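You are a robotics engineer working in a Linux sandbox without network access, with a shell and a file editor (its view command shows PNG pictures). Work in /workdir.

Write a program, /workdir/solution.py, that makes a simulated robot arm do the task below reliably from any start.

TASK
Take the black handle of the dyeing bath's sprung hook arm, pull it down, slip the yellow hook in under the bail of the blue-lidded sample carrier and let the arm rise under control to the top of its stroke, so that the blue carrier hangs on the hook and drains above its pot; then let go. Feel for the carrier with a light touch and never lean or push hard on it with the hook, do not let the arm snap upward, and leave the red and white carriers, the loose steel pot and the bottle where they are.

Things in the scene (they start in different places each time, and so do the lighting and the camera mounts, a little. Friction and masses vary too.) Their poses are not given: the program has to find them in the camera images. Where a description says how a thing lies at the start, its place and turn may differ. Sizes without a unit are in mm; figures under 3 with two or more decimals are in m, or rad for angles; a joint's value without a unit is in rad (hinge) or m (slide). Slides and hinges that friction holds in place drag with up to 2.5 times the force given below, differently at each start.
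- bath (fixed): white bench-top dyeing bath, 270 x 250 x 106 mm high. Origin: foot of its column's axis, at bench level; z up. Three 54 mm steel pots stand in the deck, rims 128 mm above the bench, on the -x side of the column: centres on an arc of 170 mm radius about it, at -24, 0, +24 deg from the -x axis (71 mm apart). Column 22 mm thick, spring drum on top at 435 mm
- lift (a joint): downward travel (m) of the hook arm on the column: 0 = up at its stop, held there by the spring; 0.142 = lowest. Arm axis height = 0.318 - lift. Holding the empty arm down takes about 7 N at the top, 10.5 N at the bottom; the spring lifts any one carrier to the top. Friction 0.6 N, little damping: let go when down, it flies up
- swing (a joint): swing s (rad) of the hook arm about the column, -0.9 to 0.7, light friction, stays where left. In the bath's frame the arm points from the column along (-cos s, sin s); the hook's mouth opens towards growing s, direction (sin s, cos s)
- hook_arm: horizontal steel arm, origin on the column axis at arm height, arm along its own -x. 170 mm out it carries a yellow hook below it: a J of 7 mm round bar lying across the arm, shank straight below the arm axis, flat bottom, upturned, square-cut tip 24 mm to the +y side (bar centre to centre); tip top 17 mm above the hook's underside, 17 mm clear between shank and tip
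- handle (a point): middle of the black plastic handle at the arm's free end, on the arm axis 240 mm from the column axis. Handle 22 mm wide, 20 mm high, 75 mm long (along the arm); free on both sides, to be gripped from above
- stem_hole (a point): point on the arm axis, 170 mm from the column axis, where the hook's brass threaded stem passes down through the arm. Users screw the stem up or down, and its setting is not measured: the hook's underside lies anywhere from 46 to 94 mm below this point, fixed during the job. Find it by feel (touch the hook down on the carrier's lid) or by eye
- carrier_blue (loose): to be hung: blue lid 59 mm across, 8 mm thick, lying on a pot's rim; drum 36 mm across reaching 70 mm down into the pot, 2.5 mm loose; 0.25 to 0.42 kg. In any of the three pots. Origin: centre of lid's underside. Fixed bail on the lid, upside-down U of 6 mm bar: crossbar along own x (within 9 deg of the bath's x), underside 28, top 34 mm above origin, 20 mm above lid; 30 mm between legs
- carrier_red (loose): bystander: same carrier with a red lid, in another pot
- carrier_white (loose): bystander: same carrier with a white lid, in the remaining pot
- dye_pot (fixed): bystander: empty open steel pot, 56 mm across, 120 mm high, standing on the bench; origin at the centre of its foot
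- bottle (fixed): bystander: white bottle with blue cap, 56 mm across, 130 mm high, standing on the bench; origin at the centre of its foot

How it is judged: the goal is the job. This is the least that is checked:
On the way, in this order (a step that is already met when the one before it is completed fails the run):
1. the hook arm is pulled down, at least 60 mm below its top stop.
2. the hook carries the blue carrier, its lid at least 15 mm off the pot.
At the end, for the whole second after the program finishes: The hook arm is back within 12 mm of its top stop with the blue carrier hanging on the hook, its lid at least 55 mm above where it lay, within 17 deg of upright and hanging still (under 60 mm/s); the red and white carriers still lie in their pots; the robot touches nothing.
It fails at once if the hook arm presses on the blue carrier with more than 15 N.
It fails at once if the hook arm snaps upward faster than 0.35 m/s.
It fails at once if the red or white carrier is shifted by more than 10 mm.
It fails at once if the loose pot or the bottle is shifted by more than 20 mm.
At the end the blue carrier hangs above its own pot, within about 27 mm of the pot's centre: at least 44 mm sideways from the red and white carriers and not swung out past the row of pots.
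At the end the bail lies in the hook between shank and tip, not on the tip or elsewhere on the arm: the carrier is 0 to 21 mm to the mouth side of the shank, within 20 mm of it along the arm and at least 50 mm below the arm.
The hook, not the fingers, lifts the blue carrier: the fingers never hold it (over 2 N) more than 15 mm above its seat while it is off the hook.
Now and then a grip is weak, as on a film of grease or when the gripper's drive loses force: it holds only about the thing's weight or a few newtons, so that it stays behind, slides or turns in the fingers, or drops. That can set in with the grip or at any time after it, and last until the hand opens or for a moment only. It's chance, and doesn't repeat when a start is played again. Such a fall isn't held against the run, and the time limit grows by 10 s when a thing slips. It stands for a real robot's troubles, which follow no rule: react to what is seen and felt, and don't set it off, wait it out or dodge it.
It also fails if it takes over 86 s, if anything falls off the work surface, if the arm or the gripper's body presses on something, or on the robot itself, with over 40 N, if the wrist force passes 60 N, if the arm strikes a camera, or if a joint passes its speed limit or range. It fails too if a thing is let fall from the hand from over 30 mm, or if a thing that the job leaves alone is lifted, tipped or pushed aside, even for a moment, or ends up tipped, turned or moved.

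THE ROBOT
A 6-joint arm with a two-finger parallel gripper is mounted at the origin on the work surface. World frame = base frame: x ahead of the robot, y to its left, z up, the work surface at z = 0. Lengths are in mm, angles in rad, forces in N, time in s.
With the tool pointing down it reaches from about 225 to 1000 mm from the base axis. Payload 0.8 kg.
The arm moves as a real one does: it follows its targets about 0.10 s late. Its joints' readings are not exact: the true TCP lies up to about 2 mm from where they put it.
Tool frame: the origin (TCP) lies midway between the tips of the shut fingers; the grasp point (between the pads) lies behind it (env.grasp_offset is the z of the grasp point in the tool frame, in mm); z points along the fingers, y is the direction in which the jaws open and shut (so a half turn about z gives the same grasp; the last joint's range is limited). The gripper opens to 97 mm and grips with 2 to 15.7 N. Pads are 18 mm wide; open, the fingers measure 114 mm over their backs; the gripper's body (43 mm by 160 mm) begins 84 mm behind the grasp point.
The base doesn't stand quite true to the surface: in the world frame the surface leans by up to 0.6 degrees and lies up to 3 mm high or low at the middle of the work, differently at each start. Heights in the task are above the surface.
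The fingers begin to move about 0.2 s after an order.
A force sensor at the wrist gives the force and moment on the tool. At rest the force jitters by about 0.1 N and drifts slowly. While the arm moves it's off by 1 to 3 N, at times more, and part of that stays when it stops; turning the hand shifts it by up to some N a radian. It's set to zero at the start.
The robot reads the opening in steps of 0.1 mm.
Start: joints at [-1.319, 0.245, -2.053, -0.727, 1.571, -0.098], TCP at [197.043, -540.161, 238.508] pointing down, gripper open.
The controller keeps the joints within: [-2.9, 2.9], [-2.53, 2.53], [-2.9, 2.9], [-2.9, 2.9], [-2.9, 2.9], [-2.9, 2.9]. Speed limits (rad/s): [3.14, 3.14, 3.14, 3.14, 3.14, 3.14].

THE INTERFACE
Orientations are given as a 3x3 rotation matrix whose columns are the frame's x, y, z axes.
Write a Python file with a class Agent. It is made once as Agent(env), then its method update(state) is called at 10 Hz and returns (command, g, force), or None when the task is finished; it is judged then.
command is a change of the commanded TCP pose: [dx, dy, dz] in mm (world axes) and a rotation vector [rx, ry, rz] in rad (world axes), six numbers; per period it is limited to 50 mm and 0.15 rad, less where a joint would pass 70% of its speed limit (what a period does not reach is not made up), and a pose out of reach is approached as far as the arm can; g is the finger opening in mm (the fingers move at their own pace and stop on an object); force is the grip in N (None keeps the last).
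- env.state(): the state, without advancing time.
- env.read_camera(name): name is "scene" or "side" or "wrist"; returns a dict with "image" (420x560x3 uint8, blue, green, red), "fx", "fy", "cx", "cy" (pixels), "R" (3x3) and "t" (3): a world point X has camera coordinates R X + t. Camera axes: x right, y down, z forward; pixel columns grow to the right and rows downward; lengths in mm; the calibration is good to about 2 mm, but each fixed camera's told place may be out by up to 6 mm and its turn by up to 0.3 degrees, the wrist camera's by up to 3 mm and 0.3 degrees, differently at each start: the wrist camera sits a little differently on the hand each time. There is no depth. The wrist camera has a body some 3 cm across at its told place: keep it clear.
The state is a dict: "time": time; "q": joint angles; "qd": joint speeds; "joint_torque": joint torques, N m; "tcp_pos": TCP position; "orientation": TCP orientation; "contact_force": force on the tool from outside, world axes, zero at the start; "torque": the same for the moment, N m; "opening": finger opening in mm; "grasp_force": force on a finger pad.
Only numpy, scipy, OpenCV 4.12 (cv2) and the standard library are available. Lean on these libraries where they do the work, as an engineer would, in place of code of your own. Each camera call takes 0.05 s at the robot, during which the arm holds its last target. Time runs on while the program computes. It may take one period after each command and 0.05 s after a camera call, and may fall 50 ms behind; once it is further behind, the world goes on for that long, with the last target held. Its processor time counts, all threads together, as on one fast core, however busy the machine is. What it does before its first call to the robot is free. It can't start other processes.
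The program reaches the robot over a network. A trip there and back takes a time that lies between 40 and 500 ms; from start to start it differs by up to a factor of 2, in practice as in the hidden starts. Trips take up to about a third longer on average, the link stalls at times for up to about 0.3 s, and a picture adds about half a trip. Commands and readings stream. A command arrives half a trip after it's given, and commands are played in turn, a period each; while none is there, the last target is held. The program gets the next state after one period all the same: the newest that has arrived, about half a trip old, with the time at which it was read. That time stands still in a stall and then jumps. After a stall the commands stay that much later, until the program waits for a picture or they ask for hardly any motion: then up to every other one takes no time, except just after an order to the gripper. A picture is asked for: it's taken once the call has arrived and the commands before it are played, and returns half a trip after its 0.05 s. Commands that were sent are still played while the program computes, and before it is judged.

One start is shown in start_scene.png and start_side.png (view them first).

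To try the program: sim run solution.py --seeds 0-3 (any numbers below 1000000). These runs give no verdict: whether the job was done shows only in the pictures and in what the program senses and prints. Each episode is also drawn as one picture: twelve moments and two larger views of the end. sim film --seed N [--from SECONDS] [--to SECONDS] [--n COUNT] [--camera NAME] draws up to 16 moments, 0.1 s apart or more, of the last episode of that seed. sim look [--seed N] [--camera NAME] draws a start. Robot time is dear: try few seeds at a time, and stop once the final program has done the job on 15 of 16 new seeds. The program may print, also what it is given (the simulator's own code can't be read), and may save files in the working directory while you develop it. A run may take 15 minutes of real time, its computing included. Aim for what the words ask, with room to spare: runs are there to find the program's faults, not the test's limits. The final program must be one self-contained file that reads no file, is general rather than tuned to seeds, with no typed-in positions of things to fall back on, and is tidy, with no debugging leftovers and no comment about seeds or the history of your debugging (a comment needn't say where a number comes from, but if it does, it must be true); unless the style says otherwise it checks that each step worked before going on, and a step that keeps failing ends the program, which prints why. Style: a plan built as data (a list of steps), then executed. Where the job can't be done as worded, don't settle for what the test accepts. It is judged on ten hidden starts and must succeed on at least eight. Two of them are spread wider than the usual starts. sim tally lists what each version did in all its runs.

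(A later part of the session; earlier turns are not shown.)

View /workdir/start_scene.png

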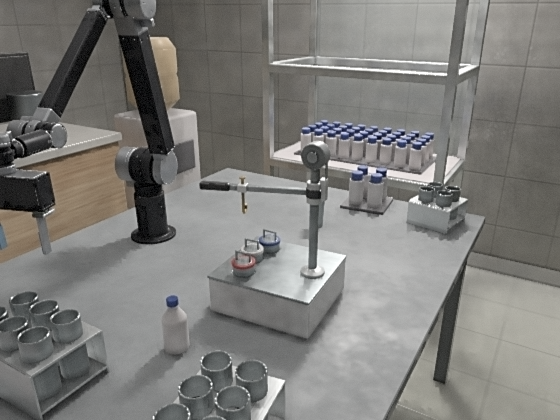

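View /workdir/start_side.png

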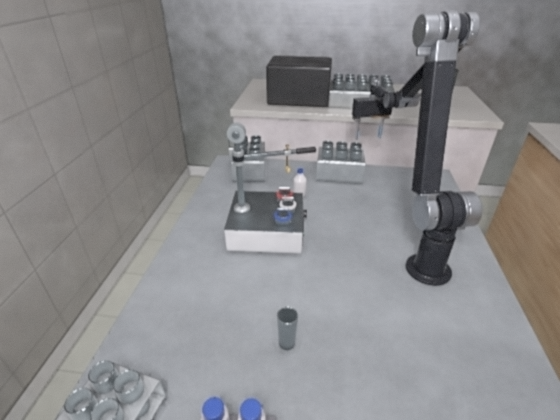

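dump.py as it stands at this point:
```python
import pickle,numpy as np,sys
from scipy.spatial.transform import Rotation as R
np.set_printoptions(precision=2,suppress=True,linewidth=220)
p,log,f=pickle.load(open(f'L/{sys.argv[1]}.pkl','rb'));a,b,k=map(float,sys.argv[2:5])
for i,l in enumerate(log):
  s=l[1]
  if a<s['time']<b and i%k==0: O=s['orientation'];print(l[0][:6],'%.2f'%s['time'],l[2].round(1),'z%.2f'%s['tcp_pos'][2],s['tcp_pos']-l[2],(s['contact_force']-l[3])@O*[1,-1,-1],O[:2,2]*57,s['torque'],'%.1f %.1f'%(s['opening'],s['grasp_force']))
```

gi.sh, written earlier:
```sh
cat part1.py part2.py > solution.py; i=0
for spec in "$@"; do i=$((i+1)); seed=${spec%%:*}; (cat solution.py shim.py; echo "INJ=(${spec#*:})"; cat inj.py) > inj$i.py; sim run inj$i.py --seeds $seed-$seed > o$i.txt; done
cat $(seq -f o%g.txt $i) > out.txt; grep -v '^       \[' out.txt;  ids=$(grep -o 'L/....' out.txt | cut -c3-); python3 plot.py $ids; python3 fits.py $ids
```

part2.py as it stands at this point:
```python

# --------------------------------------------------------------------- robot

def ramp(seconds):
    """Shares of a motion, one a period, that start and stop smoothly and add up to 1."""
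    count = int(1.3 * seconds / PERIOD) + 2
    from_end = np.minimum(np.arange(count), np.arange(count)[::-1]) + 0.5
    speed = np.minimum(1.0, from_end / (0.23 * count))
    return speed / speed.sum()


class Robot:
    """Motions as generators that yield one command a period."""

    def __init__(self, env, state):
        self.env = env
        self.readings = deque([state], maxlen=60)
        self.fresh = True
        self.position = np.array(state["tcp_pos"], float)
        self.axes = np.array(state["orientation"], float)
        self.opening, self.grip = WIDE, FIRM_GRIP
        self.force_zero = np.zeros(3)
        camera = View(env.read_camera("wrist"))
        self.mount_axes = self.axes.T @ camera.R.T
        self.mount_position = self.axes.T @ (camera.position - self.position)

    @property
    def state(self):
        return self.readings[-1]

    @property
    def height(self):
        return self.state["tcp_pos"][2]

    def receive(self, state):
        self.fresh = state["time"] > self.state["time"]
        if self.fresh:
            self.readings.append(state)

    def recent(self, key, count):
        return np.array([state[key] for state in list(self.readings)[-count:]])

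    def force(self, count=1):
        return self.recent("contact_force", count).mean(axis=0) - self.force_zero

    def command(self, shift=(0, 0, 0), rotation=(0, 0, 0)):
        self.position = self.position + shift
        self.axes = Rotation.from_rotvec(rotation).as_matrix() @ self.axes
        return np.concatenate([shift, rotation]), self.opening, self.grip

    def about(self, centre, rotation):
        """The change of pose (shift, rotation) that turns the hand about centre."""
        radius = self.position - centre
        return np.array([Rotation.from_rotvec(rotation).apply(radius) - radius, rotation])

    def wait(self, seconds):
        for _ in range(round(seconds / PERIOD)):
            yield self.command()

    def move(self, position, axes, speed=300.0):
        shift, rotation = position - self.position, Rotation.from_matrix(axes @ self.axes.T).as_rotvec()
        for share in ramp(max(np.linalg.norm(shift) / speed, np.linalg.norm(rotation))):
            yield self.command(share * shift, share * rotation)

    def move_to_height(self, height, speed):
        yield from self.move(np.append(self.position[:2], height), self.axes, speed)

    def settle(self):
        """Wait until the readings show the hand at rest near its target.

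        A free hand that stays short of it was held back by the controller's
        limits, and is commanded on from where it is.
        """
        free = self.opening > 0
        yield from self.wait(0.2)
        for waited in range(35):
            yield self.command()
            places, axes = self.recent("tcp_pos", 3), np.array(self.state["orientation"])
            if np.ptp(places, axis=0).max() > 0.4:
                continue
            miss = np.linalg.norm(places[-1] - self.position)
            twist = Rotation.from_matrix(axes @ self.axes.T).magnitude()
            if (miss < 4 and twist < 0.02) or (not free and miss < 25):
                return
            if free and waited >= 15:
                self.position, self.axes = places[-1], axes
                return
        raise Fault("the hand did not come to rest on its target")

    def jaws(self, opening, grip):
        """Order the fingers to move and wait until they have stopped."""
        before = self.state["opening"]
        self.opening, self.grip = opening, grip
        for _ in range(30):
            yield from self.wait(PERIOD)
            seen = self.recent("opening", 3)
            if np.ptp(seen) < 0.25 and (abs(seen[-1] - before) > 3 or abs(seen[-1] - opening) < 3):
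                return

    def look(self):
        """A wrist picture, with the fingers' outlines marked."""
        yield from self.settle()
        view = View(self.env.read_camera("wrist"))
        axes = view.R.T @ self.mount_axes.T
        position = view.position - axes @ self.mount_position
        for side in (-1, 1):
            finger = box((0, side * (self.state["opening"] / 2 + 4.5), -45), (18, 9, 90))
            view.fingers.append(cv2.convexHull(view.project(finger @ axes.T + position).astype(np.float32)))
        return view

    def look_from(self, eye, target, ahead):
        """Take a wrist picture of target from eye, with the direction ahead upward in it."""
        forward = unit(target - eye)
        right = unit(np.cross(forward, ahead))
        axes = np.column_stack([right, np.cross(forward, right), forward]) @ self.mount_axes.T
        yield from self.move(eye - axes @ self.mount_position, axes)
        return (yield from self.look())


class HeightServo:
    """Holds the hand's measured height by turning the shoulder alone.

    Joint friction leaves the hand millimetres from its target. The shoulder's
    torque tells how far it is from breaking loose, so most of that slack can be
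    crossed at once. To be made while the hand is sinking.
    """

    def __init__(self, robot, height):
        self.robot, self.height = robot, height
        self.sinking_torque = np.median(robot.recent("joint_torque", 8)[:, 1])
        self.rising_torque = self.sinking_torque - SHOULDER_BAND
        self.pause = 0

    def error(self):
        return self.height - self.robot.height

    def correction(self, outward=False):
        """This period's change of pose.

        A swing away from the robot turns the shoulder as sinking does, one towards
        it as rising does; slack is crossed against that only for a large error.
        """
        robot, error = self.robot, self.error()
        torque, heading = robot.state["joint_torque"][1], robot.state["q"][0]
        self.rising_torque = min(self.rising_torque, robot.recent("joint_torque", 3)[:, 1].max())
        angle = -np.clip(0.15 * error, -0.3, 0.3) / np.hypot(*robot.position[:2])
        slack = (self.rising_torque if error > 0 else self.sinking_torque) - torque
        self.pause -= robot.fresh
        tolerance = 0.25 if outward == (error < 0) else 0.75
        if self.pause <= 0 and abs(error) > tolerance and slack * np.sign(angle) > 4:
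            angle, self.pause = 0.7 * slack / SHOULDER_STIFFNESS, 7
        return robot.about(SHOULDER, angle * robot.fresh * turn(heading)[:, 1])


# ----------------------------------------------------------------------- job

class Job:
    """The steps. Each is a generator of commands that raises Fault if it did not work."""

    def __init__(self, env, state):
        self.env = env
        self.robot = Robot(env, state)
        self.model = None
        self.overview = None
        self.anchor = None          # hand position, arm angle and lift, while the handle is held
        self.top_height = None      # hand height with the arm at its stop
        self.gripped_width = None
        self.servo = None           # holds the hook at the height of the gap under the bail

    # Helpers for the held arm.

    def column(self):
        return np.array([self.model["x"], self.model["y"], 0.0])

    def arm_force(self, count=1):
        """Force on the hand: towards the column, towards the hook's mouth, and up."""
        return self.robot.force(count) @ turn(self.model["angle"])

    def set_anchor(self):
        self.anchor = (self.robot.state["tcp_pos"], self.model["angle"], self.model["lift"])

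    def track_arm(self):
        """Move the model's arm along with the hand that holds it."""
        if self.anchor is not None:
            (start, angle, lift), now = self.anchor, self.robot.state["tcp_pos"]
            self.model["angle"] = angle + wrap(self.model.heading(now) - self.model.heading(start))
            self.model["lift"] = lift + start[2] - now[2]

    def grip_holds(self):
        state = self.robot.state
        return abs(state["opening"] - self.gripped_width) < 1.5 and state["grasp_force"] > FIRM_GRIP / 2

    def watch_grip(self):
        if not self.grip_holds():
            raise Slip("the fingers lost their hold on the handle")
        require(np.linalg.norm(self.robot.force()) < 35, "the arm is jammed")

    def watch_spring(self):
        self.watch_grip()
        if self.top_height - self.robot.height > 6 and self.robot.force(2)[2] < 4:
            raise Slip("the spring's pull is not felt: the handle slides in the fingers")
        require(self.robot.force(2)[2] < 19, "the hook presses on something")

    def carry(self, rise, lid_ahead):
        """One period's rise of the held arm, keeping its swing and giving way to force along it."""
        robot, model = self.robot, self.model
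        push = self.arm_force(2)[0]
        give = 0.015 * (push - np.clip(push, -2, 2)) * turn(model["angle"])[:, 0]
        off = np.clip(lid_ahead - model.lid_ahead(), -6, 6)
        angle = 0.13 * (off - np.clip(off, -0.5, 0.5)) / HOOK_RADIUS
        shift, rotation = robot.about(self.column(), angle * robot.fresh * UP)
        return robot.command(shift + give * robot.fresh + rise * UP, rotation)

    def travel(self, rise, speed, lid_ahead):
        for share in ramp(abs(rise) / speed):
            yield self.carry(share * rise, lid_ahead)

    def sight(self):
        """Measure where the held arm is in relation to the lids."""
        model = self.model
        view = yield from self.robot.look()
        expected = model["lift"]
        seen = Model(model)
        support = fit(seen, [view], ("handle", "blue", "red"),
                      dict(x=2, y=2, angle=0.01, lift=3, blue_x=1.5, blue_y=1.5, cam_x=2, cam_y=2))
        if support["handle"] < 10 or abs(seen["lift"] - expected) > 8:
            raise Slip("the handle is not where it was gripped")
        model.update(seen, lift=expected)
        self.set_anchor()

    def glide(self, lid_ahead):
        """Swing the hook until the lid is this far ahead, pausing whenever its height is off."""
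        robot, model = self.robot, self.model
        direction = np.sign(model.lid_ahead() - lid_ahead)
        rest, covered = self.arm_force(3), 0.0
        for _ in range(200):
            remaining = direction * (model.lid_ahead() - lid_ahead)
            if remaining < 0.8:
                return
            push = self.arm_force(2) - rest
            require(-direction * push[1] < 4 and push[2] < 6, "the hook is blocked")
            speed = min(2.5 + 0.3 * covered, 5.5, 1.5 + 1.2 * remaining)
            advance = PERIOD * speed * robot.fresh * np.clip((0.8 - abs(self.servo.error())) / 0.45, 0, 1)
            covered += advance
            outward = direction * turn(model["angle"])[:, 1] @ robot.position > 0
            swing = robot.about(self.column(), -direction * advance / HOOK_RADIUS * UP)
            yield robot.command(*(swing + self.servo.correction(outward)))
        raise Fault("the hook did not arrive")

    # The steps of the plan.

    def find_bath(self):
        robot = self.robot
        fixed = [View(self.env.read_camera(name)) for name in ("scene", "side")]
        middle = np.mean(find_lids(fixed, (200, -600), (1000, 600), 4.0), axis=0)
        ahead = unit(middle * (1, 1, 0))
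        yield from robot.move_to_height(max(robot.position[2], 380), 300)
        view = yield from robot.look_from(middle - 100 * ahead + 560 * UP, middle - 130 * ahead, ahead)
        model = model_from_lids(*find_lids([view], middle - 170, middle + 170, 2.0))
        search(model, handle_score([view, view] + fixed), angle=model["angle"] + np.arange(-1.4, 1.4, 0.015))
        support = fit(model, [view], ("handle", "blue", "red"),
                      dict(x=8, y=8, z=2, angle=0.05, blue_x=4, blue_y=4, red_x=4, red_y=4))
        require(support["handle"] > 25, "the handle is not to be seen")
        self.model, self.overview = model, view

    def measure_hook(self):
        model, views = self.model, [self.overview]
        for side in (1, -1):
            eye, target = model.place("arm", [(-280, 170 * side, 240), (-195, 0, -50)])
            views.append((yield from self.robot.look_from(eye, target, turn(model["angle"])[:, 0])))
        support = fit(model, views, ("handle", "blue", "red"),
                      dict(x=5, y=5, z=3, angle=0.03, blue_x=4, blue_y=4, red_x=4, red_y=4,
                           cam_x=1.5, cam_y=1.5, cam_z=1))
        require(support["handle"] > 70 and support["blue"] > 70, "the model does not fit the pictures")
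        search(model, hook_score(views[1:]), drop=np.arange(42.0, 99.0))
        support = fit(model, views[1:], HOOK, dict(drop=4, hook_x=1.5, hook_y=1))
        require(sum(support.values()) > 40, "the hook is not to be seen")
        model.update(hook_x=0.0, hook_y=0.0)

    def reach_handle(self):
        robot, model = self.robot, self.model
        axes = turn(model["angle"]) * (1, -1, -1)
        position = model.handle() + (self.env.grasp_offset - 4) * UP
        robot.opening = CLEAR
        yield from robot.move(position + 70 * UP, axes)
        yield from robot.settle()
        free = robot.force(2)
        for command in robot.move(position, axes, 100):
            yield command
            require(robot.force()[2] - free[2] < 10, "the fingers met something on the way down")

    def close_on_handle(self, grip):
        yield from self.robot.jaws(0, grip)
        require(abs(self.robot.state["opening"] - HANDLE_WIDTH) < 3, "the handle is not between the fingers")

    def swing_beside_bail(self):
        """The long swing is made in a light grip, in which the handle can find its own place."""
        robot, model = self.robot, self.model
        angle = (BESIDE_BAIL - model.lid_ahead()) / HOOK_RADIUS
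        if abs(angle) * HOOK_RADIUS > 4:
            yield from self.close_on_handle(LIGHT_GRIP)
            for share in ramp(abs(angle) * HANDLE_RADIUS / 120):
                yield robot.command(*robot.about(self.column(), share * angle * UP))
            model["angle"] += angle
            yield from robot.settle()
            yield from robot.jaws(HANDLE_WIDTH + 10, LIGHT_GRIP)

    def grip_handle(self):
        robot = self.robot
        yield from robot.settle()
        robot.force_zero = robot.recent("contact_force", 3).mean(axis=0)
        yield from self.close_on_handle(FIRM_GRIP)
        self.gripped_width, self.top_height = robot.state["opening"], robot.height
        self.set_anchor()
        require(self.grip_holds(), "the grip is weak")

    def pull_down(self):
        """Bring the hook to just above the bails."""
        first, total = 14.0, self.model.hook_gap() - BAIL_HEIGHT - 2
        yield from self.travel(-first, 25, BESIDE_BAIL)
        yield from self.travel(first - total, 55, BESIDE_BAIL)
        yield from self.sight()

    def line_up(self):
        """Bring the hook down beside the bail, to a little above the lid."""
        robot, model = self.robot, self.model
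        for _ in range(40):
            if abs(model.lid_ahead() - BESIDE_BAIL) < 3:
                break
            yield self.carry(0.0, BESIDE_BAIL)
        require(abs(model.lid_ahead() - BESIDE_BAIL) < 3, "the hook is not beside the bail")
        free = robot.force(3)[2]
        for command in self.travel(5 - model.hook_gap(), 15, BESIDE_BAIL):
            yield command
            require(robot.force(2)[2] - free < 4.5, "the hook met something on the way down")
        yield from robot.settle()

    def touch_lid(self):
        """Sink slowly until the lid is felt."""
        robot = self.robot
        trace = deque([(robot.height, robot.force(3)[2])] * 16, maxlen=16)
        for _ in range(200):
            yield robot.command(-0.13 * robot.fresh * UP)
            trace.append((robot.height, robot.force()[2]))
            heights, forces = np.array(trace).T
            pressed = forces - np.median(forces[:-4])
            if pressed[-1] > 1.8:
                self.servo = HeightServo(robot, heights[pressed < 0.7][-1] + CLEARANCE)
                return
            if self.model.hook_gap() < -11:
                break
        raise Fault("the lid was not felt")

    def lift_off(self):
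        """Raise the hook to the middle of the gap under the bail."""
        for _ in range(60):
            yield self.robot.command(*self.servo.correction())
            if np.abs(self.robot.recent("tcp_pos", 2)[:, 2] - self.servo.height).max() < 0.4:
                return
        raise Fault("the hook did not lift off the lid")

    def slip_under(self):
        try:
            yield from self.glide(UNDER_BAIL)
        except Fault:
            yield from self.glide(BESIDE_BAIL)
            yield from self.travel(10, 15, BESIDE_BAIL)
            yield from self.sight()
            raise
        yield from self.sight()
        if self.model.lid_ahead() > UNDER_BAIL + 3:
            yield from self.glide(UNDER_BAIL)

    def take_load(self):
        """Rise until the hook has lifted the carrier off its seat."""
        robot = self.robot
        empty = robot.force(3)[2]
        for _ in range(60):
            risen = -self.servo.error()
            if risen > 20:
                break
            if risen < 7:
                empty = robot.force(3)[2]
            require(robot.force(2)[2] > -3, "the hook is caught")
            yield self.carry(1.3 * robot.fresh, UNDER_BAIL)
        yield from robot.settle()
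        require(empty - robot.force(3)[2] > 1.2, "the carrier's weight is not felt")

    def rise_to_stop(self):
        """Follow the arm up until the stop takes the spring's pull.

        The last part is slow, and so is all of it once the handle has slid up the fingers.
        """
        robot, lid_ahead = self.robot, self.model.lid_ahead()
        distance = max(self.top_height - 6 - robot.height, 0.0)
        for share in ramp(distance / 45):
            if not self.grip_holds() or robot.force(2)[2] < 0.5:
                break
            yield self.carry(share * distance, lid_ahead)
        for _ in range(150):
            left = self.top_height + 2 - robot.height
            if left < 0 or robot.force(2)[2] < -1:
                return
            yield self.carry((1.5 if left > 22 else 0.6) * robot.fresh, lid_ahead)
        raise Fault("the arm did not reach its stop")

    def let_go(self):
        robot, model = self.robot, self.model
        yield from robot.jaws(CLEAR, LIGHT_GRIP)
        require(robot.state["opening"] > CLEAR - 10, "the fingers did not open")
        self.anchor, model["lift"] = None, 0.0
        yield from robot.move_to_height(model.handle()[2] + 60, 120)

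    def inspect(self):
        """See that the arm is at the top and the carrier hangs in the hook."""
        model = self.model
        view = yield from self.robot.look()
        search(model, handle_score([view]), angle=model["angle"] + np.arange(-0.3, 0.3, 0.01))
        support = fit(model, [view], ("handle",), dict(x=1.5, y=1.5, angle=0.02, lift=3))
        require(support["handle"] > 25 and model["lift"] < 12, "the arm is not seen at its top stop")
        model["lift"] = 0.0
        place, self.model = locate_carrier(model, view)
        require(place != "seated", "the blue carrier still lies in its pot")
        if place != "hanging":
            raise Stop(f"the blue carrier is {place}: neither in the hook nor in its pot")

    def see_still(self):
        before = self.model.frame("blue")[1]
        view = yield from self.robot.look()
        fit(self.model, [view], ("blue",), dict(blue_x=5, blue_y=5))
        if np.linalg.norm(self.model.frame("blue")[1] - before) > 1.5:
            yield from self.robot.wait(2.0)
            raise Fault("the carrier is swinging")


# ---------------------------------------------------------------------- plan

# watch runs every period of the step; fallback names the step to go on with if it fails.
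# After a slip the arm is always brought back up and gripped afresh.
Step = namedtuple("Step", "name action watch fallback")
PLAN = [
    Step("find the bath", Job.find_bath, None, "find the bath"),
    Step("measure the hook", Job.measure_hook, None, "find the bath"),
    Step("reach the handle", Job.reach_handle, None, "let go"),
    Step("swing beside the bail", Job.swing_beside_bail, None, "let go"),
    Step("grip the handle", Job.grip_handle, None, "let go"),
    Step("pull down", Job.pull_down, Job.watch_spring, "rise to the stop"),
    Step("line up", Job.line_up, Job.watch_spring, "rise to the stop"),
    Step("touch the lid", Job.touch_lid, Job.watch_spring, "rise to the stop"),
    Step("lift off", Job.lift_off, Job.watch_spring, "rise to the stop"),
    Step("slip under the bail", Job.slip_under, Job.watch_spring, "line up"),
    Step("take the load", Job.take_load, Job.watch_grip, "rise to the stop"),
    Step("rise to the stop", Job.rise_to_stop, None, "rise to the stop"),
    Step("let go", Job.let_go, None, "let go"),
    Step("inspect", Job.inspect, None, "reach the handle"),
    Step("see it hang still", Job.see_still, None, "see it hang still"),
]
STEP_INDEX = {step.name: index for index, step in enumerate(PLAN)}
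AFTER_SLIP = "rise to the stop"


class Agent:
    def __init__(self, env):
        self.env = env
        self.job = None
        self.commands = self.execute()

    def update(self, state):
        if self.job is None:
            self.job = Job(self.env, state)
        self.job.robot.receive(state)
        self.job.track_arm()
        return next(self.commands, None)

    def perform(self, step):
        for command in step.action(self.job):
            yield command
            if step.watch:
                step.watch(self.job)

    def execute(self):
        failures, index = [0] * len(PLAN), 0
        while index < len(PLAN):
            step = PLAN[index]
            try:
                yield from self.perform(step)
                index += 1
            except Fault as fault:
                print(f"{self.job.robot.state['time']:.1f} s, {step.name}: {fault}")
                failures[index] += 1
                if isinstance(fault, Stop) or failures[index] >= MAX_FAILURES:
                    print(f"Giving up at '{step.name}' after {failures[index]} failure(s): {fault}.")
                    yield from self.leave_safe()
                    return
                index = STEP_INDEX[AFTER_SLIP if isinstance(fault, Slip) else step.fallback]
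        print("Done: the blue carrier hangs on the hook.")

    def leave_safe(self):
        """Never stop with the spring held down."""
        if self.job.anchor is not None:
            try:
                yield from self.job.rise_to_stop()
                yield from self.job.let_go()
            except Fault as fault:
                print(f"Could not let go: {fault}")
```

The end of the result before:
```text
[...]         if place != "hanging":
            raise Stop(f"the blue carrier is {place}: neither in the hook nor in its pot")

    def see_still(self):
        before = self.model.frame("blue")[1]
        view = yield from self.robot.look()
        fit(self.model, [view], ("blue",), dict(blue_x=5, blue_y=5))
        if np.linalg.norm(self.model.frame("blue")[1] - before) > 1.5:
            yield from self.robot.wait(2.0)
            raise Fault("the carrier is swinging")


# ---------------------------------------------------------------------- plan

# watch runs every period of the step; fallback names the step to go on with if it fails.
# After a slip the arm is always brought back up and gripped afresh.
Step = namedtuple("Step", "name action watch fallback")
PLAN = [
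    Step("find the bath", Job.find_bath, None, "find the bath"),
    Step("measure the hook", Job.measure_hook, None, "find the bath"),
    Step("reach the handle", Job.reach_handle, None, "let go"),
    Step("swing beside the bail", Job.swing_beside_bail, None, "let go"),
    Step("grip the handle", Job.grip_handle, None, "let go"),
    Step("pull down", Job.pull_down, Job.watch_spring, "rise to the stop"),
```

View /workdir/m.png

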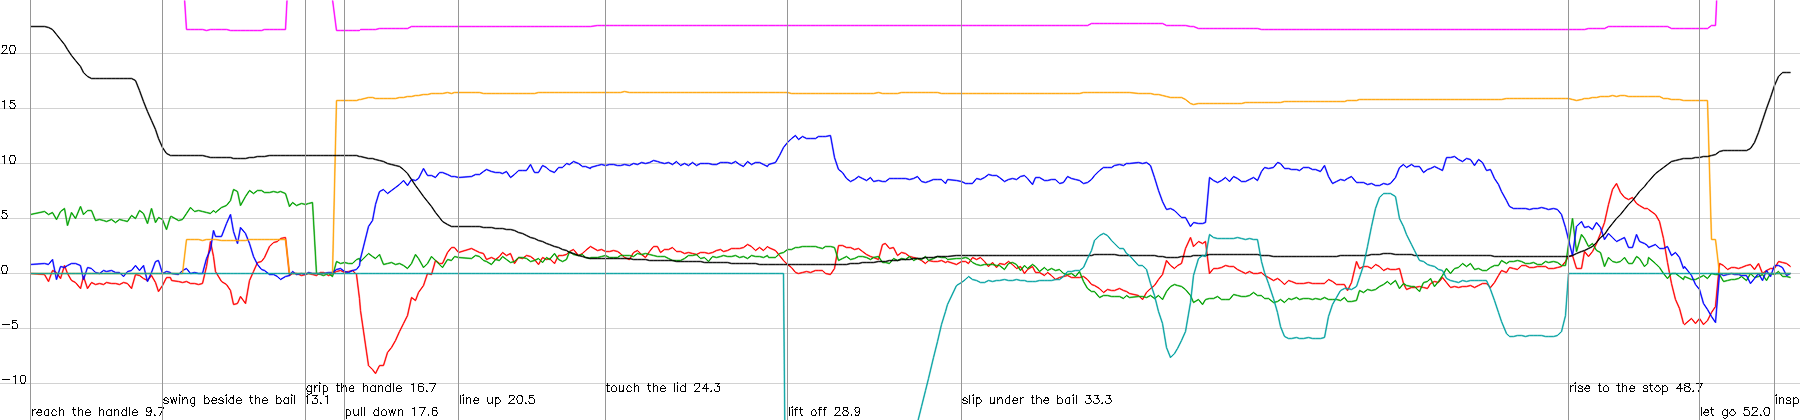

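```bash
cd /workdir; python3 - <<'E'
import pickle,numpy as np,glob
for n in sorted(glob.glob('L/????.pkl')):
    pics,log,fits=pickle.load(open(n,'rb'))
    I=[i for i,l in enumerate(log) if l[0].startswith('slip') and len(l)>4]
    if not I: continue
    F=np.array([(l[1]['contact_force']-l[3])@l[1]['orientation']*[1,-1,-1] for l in log[I[0]-2:I[-1]+1]])
    P=(F[2:]+F[1:-1])/2-F[:3].mean(0);print(n,'y %.1f %.1f  z %.1f %.1f'%(P[:,1].min(),P[:,1].max(),P[:,2].min(),P[:,2].max()))
E
python3 dump.py 9397 35 43 3 | cut -c1-120
```

```text
L/071e.pkl y -0.7 0.4  z -0.2 0.5
L/373e.pkl y -0.8 1.3  z -0.6 1.6
L/37c9.pkl y 0.0 1.6  z -2.3 1.4
L/37e3.pkl y -0.6 0.7  z -0.7 0.1
L/40d1.pkl y -1.0 0.0  z -0.3 0.6
L/44f6.pkl y -1.0 0.2  z -0.3 1.0
L/46eb.pkl y -1.2 0.1  z -0.2 1.0
L/5443.pkl y -0.1 1.6  z -0.2 1.6
L/5c1e.pkl y -0.2 1.2  z -0.4 1.3
L/73df.pkl y -0.7 0.1  z -0.6 1.4
L/9397.pkl y -4.0 0.1  z -4.0 2.1
L/9496.pkl y -1.0 0.2  z -0.2 0.6
L/a095.pkl y -0.7 0.5  z -0.2 1.5
L/a4f7.pkl y -0.7 0.4  z -0.7 -0.0
L/aca6.pkl y -0.7 0.2  z -2.7 0.5
L/b549.pkl y -1.6 0.1  z -0.3 0.4
L/b8c9.pkl y -1.0 0.1  z -0.3 0.5
L/c948.pkl y -0.9 0.3  z -0.3 1.4
L/eba9.pkl y -1.0 0.0  z -0.0 0.8
L/f5ea.pkl y -1.5 0.1  z 0.0 1.1
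slip u 35.08 [ 512.7 -185.   214.2] z215.72 [ 5.07 -8.07  1.57] [0.61 0.78 8.07] [ 1.77 -0.73] [0.64 0.48 0.53] 22.5 16.
slip u 35.38 [ 511.9 -183.3  214.2] z215.73 [ 5.07 -8.24  1.52] [-0.23  0.46  8.44] [ 1.77 -0.74] [0.61 0.5  0.52] 22.5 
slip u 35.67 [ 510.9 -181.5  214.3] z215.75 [ 5.07 -8.42  1.47] [-0.57  0.22  8.47] [ 1.75 -0.76] [0.61 0.52 0.52] 22.5 
slip u 35.98 [ 509.9 -179.4  214.3] z215.89 [ 5.18 -8.86  1.6 ] [-0.21 -0.11  8.75] [ 1.75 -0.82] [0.5  0.51 0.54] 22.5 
slip u 36.27 [ 508.9 -177.3  214.3] z215.92 [ 5.14 -9.    1.64] [-0.42  0.18  8.37] [ 1.74 -0.85] [0.47 0.55 0.55] 22.5 
slip u 36.57 [ 508.  -175.3  214.2] z216.29 [ 5.34 -9.59  2.12] [-1.01 -1.72  8.51] [ 1.76 -0.96] [0.23 0.48 0.56] 22.7 
slip u 36.88 [ 507.7 -174.7  213.9] z216.59 [ 4.88 -8.65  2.72] [-1.75 -2.02  9.55] [ 1.78 -1.03] [0.11 0.52 0.54] 22.7 
slip u 37.16 [ 507.2 -173.8  213.6] z216.41 [ 5.   -8.94  2.82] [-1.59 -2.16  9.76] [ 1.76 -1.03] [0.1  0.55 0.53] 22.7 
slip u 37.48 [ 506.4 -171.9  213.4] z216.23 [ 5.44 -9.98  2.82] [-1.66 -2.08  9.93] [ 1.74 -1.05] [0.07 0.55 0.52] 22.7 
slip u 37.77 [ 505.8 -170.5  213.3] z216.01 [ 5.25 -9.73  2.66] [-2.08 -2.15 10.05] [ 1.71 -1.04] [0.09 0.6  0.5 ] 22.7 
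slip u 38.08 [ 504.9 -168.4  213.3] z215.68 [  5.41 -10.33   2.34] [-1.44 -2.08  9.76] [ 1.66 -1.02] [0.16 0.56 0.49] 22
slip u 38.38 [ 504.5 -167.6  213.6] z214.96 [ 4.48 -8.62  1.31] [-0.14 -2.43  6.54] [ 1.56 -0.97] [0.02 0.26 0.46] 22.7 
slip u 38.67 [ 504.6 -167.6  214.3] z214.40 [ 3.6  -6.8   0.11] [ 0.43 -1.09  5.71] [ 1.49 -0.9 ] [0.31 0.26 0.37] 22.5 
slip u 38.97 [ 504.6 -167.6  214.8] z214.80 [ 3.07 -5.77 -0.04] [ 2.25 -1.49  5.01] [ 1.52 -0.89] [ 0.42 -0.08  0.3 ] 22
slip u 39.27 [ 503.8 -165.8  214.9] z216.14 [ 1.94 -3.61  1.26] [ 2.85 -2.4   4.54] [ 1.61 -0.92] [ 0.28 -0.38 -0.04] 22
slip u 39.58 [ 503.9 -166.4  210.8] z216.57 [ 0.85 -0.63  5.78] [-0.03 -2.34  8.71] [ 1.62 -0.94] [ 0.23  0.11 -0.08] 22
slip u 39.87 [ 504.1 -166.8  210.5] z216.49 [ 0.66 -0.2   5.98] [ 0.49 -2.4   8.41] [ 1.61 -0.93] [ 0.26  0.   -0.08] 22
slip u 40.17 [ 504.2 -167.2  210.2] z216.51 [0.51 0.2  6.28] [ 0.57 -1.99  8.73] [ 1.61 -0.94] [ 0.26  0.03 -0.09] 22.3 
slip u 40.47 [ 504.4 -167.6  209.9] z216.49 [0.31 0.63 6.54] [-0.08 -2.1   8.29] [ 1.61 -0.94] [ 0.22  0.07 -0.12] 22.3 
slip u 40.77 [ 504.6 -168.1  209.7] z216.48 [0.1  1.09 6.8 ] [-0.06 -2.    8.41] [ 1.6  -0.94] [ 0.19  0.12 -0.14] 22.3 
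slip u 41.06 [ 505.1 -169.4  209.7] z215.68 [-0.43  2.29  6.01] [-0.44 -2.31  9.47] [ 1.53 -0.91] [ 0.13  0.12 -0.19] 22
slip u 41.38 [ 505.5 -169.9  214. ] z214.90 [-0.9   2.78  0.87] [-0.69 -2.43  9.94] [ 1.45 -0.89] [ 0.04  0.14 -0.27] 22
slip u 41.65 [ 505.6 -169.9  214.6] z214.69 [-0.95  2.81  0.12] [-0.78 -2.38  9.38] [ 1.42 -0.88] [ 0.01  0.13 -0.3 ] 22
slip u 41.95 [ 505.6 -169.9  215.1] z214.68 [-0.98  2.81 -0.42] [-0.94 -2.27  9.61] [ 1.42 -0.88] [ 0.01  0.13 -0.3 ] 22
slip u 42.26 [ 505.6 -169.9  215.6] z214.68 [-1.01  2.82 -0.95] [-0.96 -2.35  9.37] [ 1.42 -0.88] [ 0.01  0.12 -0.3 ] 22
slip u 42.58 [ 505.6 -169.9  216.1] z215.08 [-1.04  2.85 -1.02] [-0.58 -2.45  8.77] [ 1.46 -0.9 ] [ 0.01  0.17 -0.28] 22
slip u 42.88 [ 506.1 -171.   216.3] z215.55 [-1.51  3.89 -0.75] [-1.04 -2.54  8.49] [ 1.5  -0.92] [ 0.03  0.23 -0.25] 22
```

```bash
cd /workdir; python3 - <<'E'
s=open('part2.py').read()
s=s.replace('''            push = self.arm_force(2) - rest
            require(-direction * push[1] < 4 and push[2] < 6, "the hook is blocked")
''','''            _, sideways, upward = self.arm_force(2) - rest
            if direction > 0:
                if sideways < -2.5 and remaining < 5:
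                    return
                require(sideways > -2.5 and -2.2 < upward < 6, "the hook is blocked")
''')
s=s.replace('''        """Swing the hook until the lid is this far ahead, pausing whenever its height is off."""
''','''        """Swing the hook until the lid is this far ahead, pausing whenever its height is off.

        On the way in, a push at the very end is the shank meeting the bail; any other is a fault.
        """
''')
s=s.replace('''    def slip_under(self):
''','''    def slip_under(self):
        """Swing the hook in under the bail; if it is blocked, back out for another try."""
''')
s=s.replace('''    def find_bath(self):
''','''    def find_bath(self):
        """Find the lids with the fixed cameras, then column and handle from above."""
''').replace('''    def measure_hook(self):
''','''    def measure_hook(self):
        """Look at the arm from both sides to refine the model and measure the hook's drop."""
''').replace('''    def see_still(self):
''','''    def see_still(self):
        """See that the carrier is where the last picture showed it."""
''')
s=s.replace('''        """Measure where the held arm is in relation to the lids."""''','''        """Measure where the held arm is in relation to the lids; its height is left to the readings."""''')
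s=s.replace("            yield from self.wait(PERIOD)\n","            yield self.command()\n")
open('part2.py','w').write(s)
E
bash gi.sh "27:'high',7,0,0"
```

View /workdir/m.png

```text
seed 27: ran (77.84 s, 0.06 s of it while the program computed)
  peaks (forces smoothed over 0.04 s; joint_speed as a share of its limit): {'wrist_N': 14.52, 'joint_speed': 0.5}
  printed:
    /workdir/L/c451.pkl
    45.3 s, slip under the bail: the hook is blocked
    Done: the blue carrier hangs on the hook.
    0.0 find | 4.8 measure | 9.7 reach | 13.1 swing | 16.7 grip | 17.6 pull [a39.0 g99.4] | 20.5 line [a42.4 g35.5] | 24.3 touch [a39.6 g5.7] | 28.9 lift [a39.8 g0.4] | 33.3 slip [a39.8 g8.6] | 45.3 line [a40.5 g13.3] | 46.7 touch [a41.5 g13.0] | 57.1 lift [a41.6 g0.3] | 59.6 slip [a41.6 g1.6] | 67.3 take [a10.7 g1.6] | 69.8 rise [a8.8 g25.0] | 73.3 let [a8.0 g98.5] | 75.2 inspect | 75.7 see
       zerr all -1.27..4.57  under -1.27..1.56  press 2.9
seed 27 drawn, picture: /workdir/pics/film_43_27.png
1 run
```

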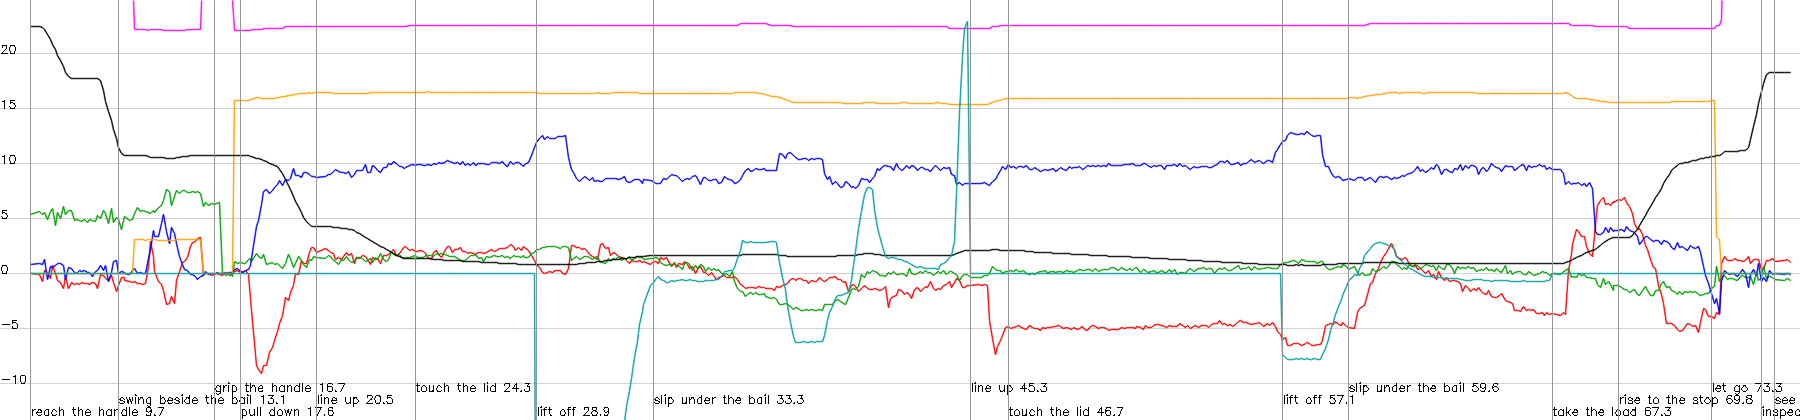

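```bash
cd /workdir; cat part1.py part2.py > solution.py; python3 -m pyflakes solution.py 2>/dev/null; sim run solution.py --seeds 100-115 | tee final.txt | grep -v 'printed:\|drawn'; python3 - <<'E'
import re,cv2,numpy as np
P=re.findall(r'picture: (\S+)',open('/workdir/final.txt').read())
I=[cv2.imread(p) for p in P];print(I[0].shape)
T=[np.hstack([i[690:990,120:380],cv2.resize(i[450:675,900:1200][20:200,60:260],(333,300),interpolation=cv2.INTER_CUBIC)]) for i in I]
cv2.imwrite('/workdir/m.png',np.vstack([np.hstack(T[i:i+4]) for i in range(0,16,4)]))
E
```

View /workdir/m.png

```text
seed 100: ran (49.99 s, 0.1 s of it while the program computed)
  peaks (forces smoothed over 0.04 s; joint_speed as a share of its limit): {'wrist_N': 16.88, 'joint_speed': 0.44}
    Done: the blue carrier hangs on the hook.
seed 101: ran (48.66 s, 0.13 s of it while the program computed)
  peaks (forces smoothed over 0.04 s; joint_speed as a share of its limit): {'wrist_N': 16.16, 'joint_speed': 0.49}
    Done: the blue carrier hangs on the hook.
seed 102: ran (49.73 s, 0.09 s of it while the program computed)
  peaks (forces smoothed over 0.04 s; joint_speed as a share of its limit): {'wrist_N': 16.82, 'joint_speed': 0.4}
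    Done: the blue carrier hangs on the hook.
seed 103: ran (51.63 s, 0.05 s of it while the program computed)
  peaks (forces smoothed over 0.04 s; joint_speed as a share of its limit): {'wrist_N': 12.93, 'joint_speed': 0.41}
    Done: the blue carrier hangs on the hook.
seed 104: ran (45.52 s, 0.12 s of it while the program computed)
  peaks (forces smoothed over 0.04 s; joint_speed as a share of its limit): {'wrist_N': 15.09, 'joint_speed': 0.4}
    Done: the blue carrier hangs on the hook.
seed 105: ran (48.01 s, 0.07 s of it while the program computed)
  peaks (forces smoothed over 0.04 s; joint_speed as a share of its limit): {'wrist_N': 17.47, 'joint_speed': 0.43}
    Done: the blue carrier hangs on the hook.
seed 106: ran (48.16 s, 0.07 s of it while the program computed)
  peaks (forces smoothed over 0.04 s; joint_speed as a share of its limit): {'wrist_N': 17.95, 'joint_speed': 0.4}
    Done: the blue carrier hangs on the hook.
seed 107: ran (50.65 s, 0.12 s of it while the program computed)
  peaks (forces smoothed over 0.04 s; joint_speed as a share of its limit): {'wrist_N': 13.21, 'joint_speed': 0.43}
    Done: the blue carrier hangs on the hook.
seed 108: ran (49.34 s, 0.06 s of it while the program computed)
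  peaks (forces smoothed over 0.04 s; joint_speed as a share of its limit): {'wrist_N': 13.91, 'joint_speed': 0.4}
    Done: the blue carrier hangs on the hook.
seed 109: ran (48.48 s, 0.07 s of it while the program computed)
  peaks (forces smoothed over 0.04 s; joint_speed as a share of its limit): {'wrist_N': 14.94, 'joint_speed': 0.44}
    Done: the blue carrier hangs on the hook.
seed 110: ran (47.16 s, 0.13 s of it while the program computed)
  peaks (forces smoothed over 0.04 s; joint_speed as a share of its limit): {'wrist_N': 15.24, 'joint_speed': 0.41}
    Done: the blue carrier hangs on the hook.
seed 111: ran (46.08 s, 0.12 s of it while the program computed)
  peaks (forces smoothed over 0.04 s; joint_speed as a share of its limit): {'wrist_N': 14.54, 'joint_speed': 0.45}
    Done: the blue carrier hangs on the hook.
seed 112: ran (50.43 s, 0.06 s of it while the program computed)
  peaks (forces smoothed over 0.04 s; joint_speed as a share of its limit): {'wrist_N': 12.9, 'joint_speed': 0.44}
    Done: the blue carrier hangs on the hook.
seed 113: ran (47.83 s, 0.12 s of it while the program computed)
  peaks (forces smoothed over 0.04 s; joint_speed as a share of its limit): {'wrist_N': 18.56, 'joint_speed': 0.41}
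    Done: the blue carrier hangs on the hook.
seed 114: ran (49.1 s)
  peaks (forces smoothed over 0.04 s; joint_speed as a share of its limit): {'wrist_N': 15.91, 'joint_speed': 0.44}
    Done: the blue carrier hangs on the hook.
seed 115: ran (49.52 s, 0.07 s of it while the program computed)
  peaks (forces smoothed over 0.04 s; joint_speed as a share of its limit): {'wrist_N': 16.17, 'joint_speed': 0.42}
    Done: the blue carrier hangs on the hook.
16 run
(1125, 1200, 3)
```

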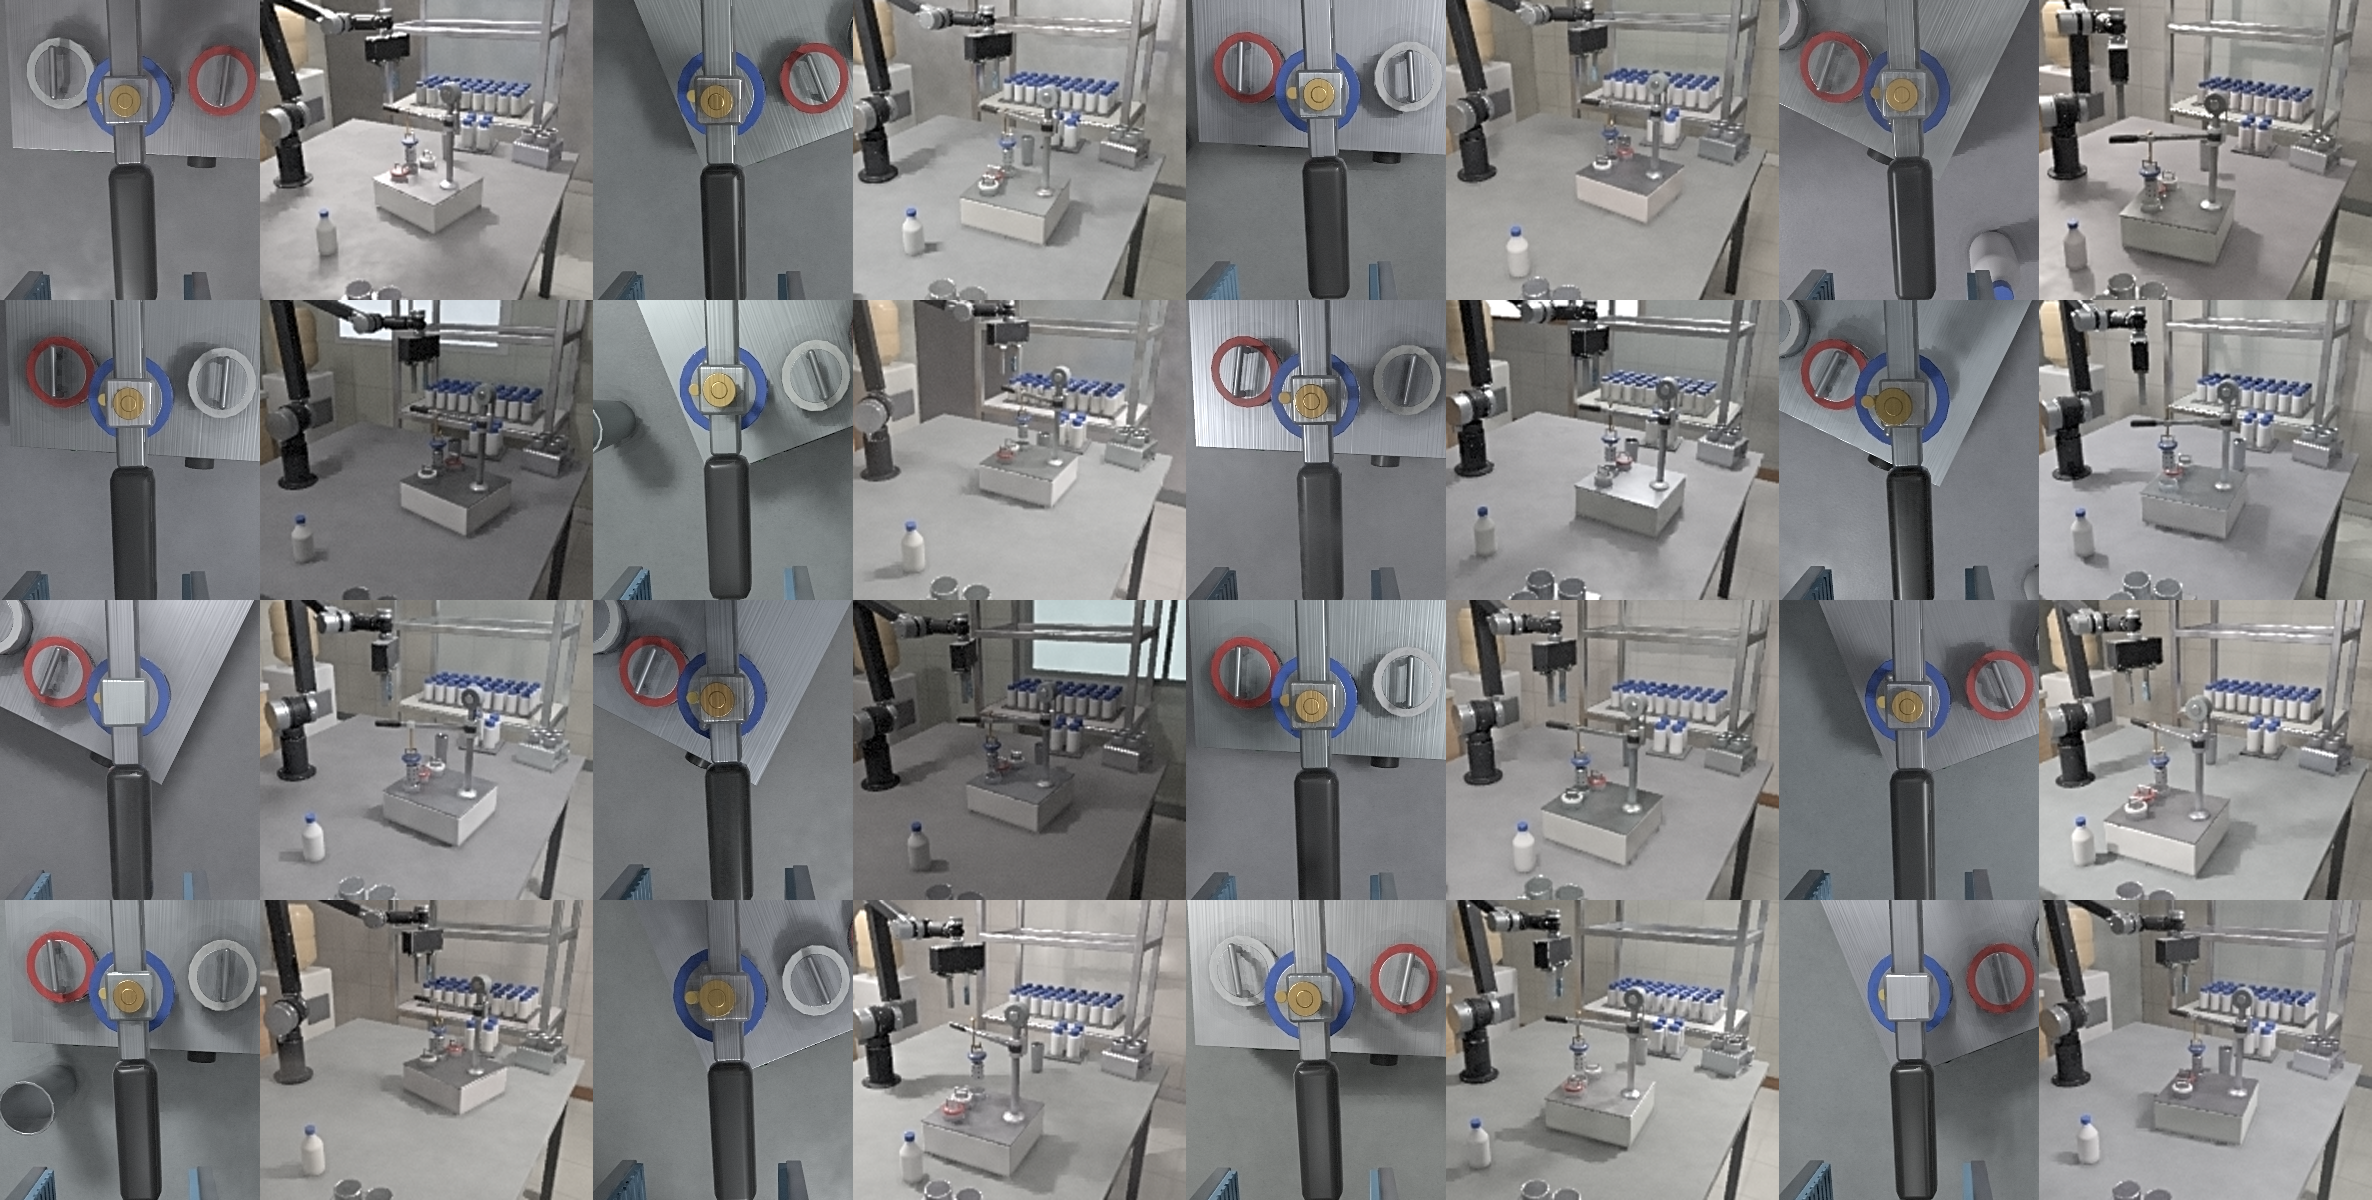

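```bash
cd /workdir; sim tally | tail -14; mkdir -p dev; mv d L *.txt *.sh m.png z.png $(ls *.py | grep -v '^solution.py$') dev/; rm -rf __pycache__; ls; grep -n -i 'seed\|debug\|open(\|print(' solution.py; wc -l solution.py
```

```text
versions 1-6: 22 runs
version 7, dev.py: 4 runs, on seeds 9-12; peak wrist force 16 N, highest fall 0 mm, largest shift of a thing to be left alone 0 mm
version 8, dev.py: 8 runs, on seeds 20-27; peak wrist force 17 N, highest fall 0 mm, largest shift of a thing to be left alone 0 mm
version 9, inj1.py: 1 runs, on seeds 20; peak wrist force 16 N, highest fall 0 mm, largest shift of a thing to be left alone 0 mm
version 10, inj2.py: 1 runs, on seeds 22; peak wrist force 15 N, highest fall 0 mm, largest shift of a thing to be left alone 0 mm
version 11, inj3.py: 1 runs, on seeds 25; peak wrist force 22 N, highest fall 3 mm, largest shift of a thing to be left alone 0 mm
version 12, inj1.py: 1 runs, on seeds 20; peak wrist force 14 N, highest fall 0 mm, largest shift of a thing to be left alone 0 mm
version 13, inj2.py: 1 runs, on seeds 21; peak wrist force 15 N, highest fall 0 mm, largest shift of a thing to be left alone 0 mm
version 14, inj3.py: 1 runs, on seeds 24; peak wrist force 14 N, highest fall 0 mm, largest shift of a thing to be left alone 0 mm
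version 15, inj4.py: 1 runs, on seeds 26; peak wrist force 30 N, highest fall 45 mm, largest shift of a thing to be left alone 0 mm
version 16, inj1.py: 1 runs, on seeds 27; peak wrist force 13 N, highest fall 1 mm, largest shift of a thing to be left alone 0 mm
version 17, inj1.py: 1 runs, on seeds 27; peak wrist force 14 N, highest fall 0 mm, largest shift of a thing to be left alone 0 mm
version 18, solution.py as it stands: 16 runs, on seeds 100-115; peak wrist force 19 N, highest fall 1 mm, largest shift of a thing to be left alone 0 mm
dev
pics
solution.py
start_scene.png
start_side.png
852:                print(f"{self.job.robot.state['time']:.1f} s, {step.name}: {fault}")
855:                    print(f"Giving up at '{step.name}' after {failures[index]} failure(s): {fault}.")
859:        print("Done: the blue carrier hangs on the hook.")
868:                print(f"Could not let go: {fault}")
868 solution.py
```

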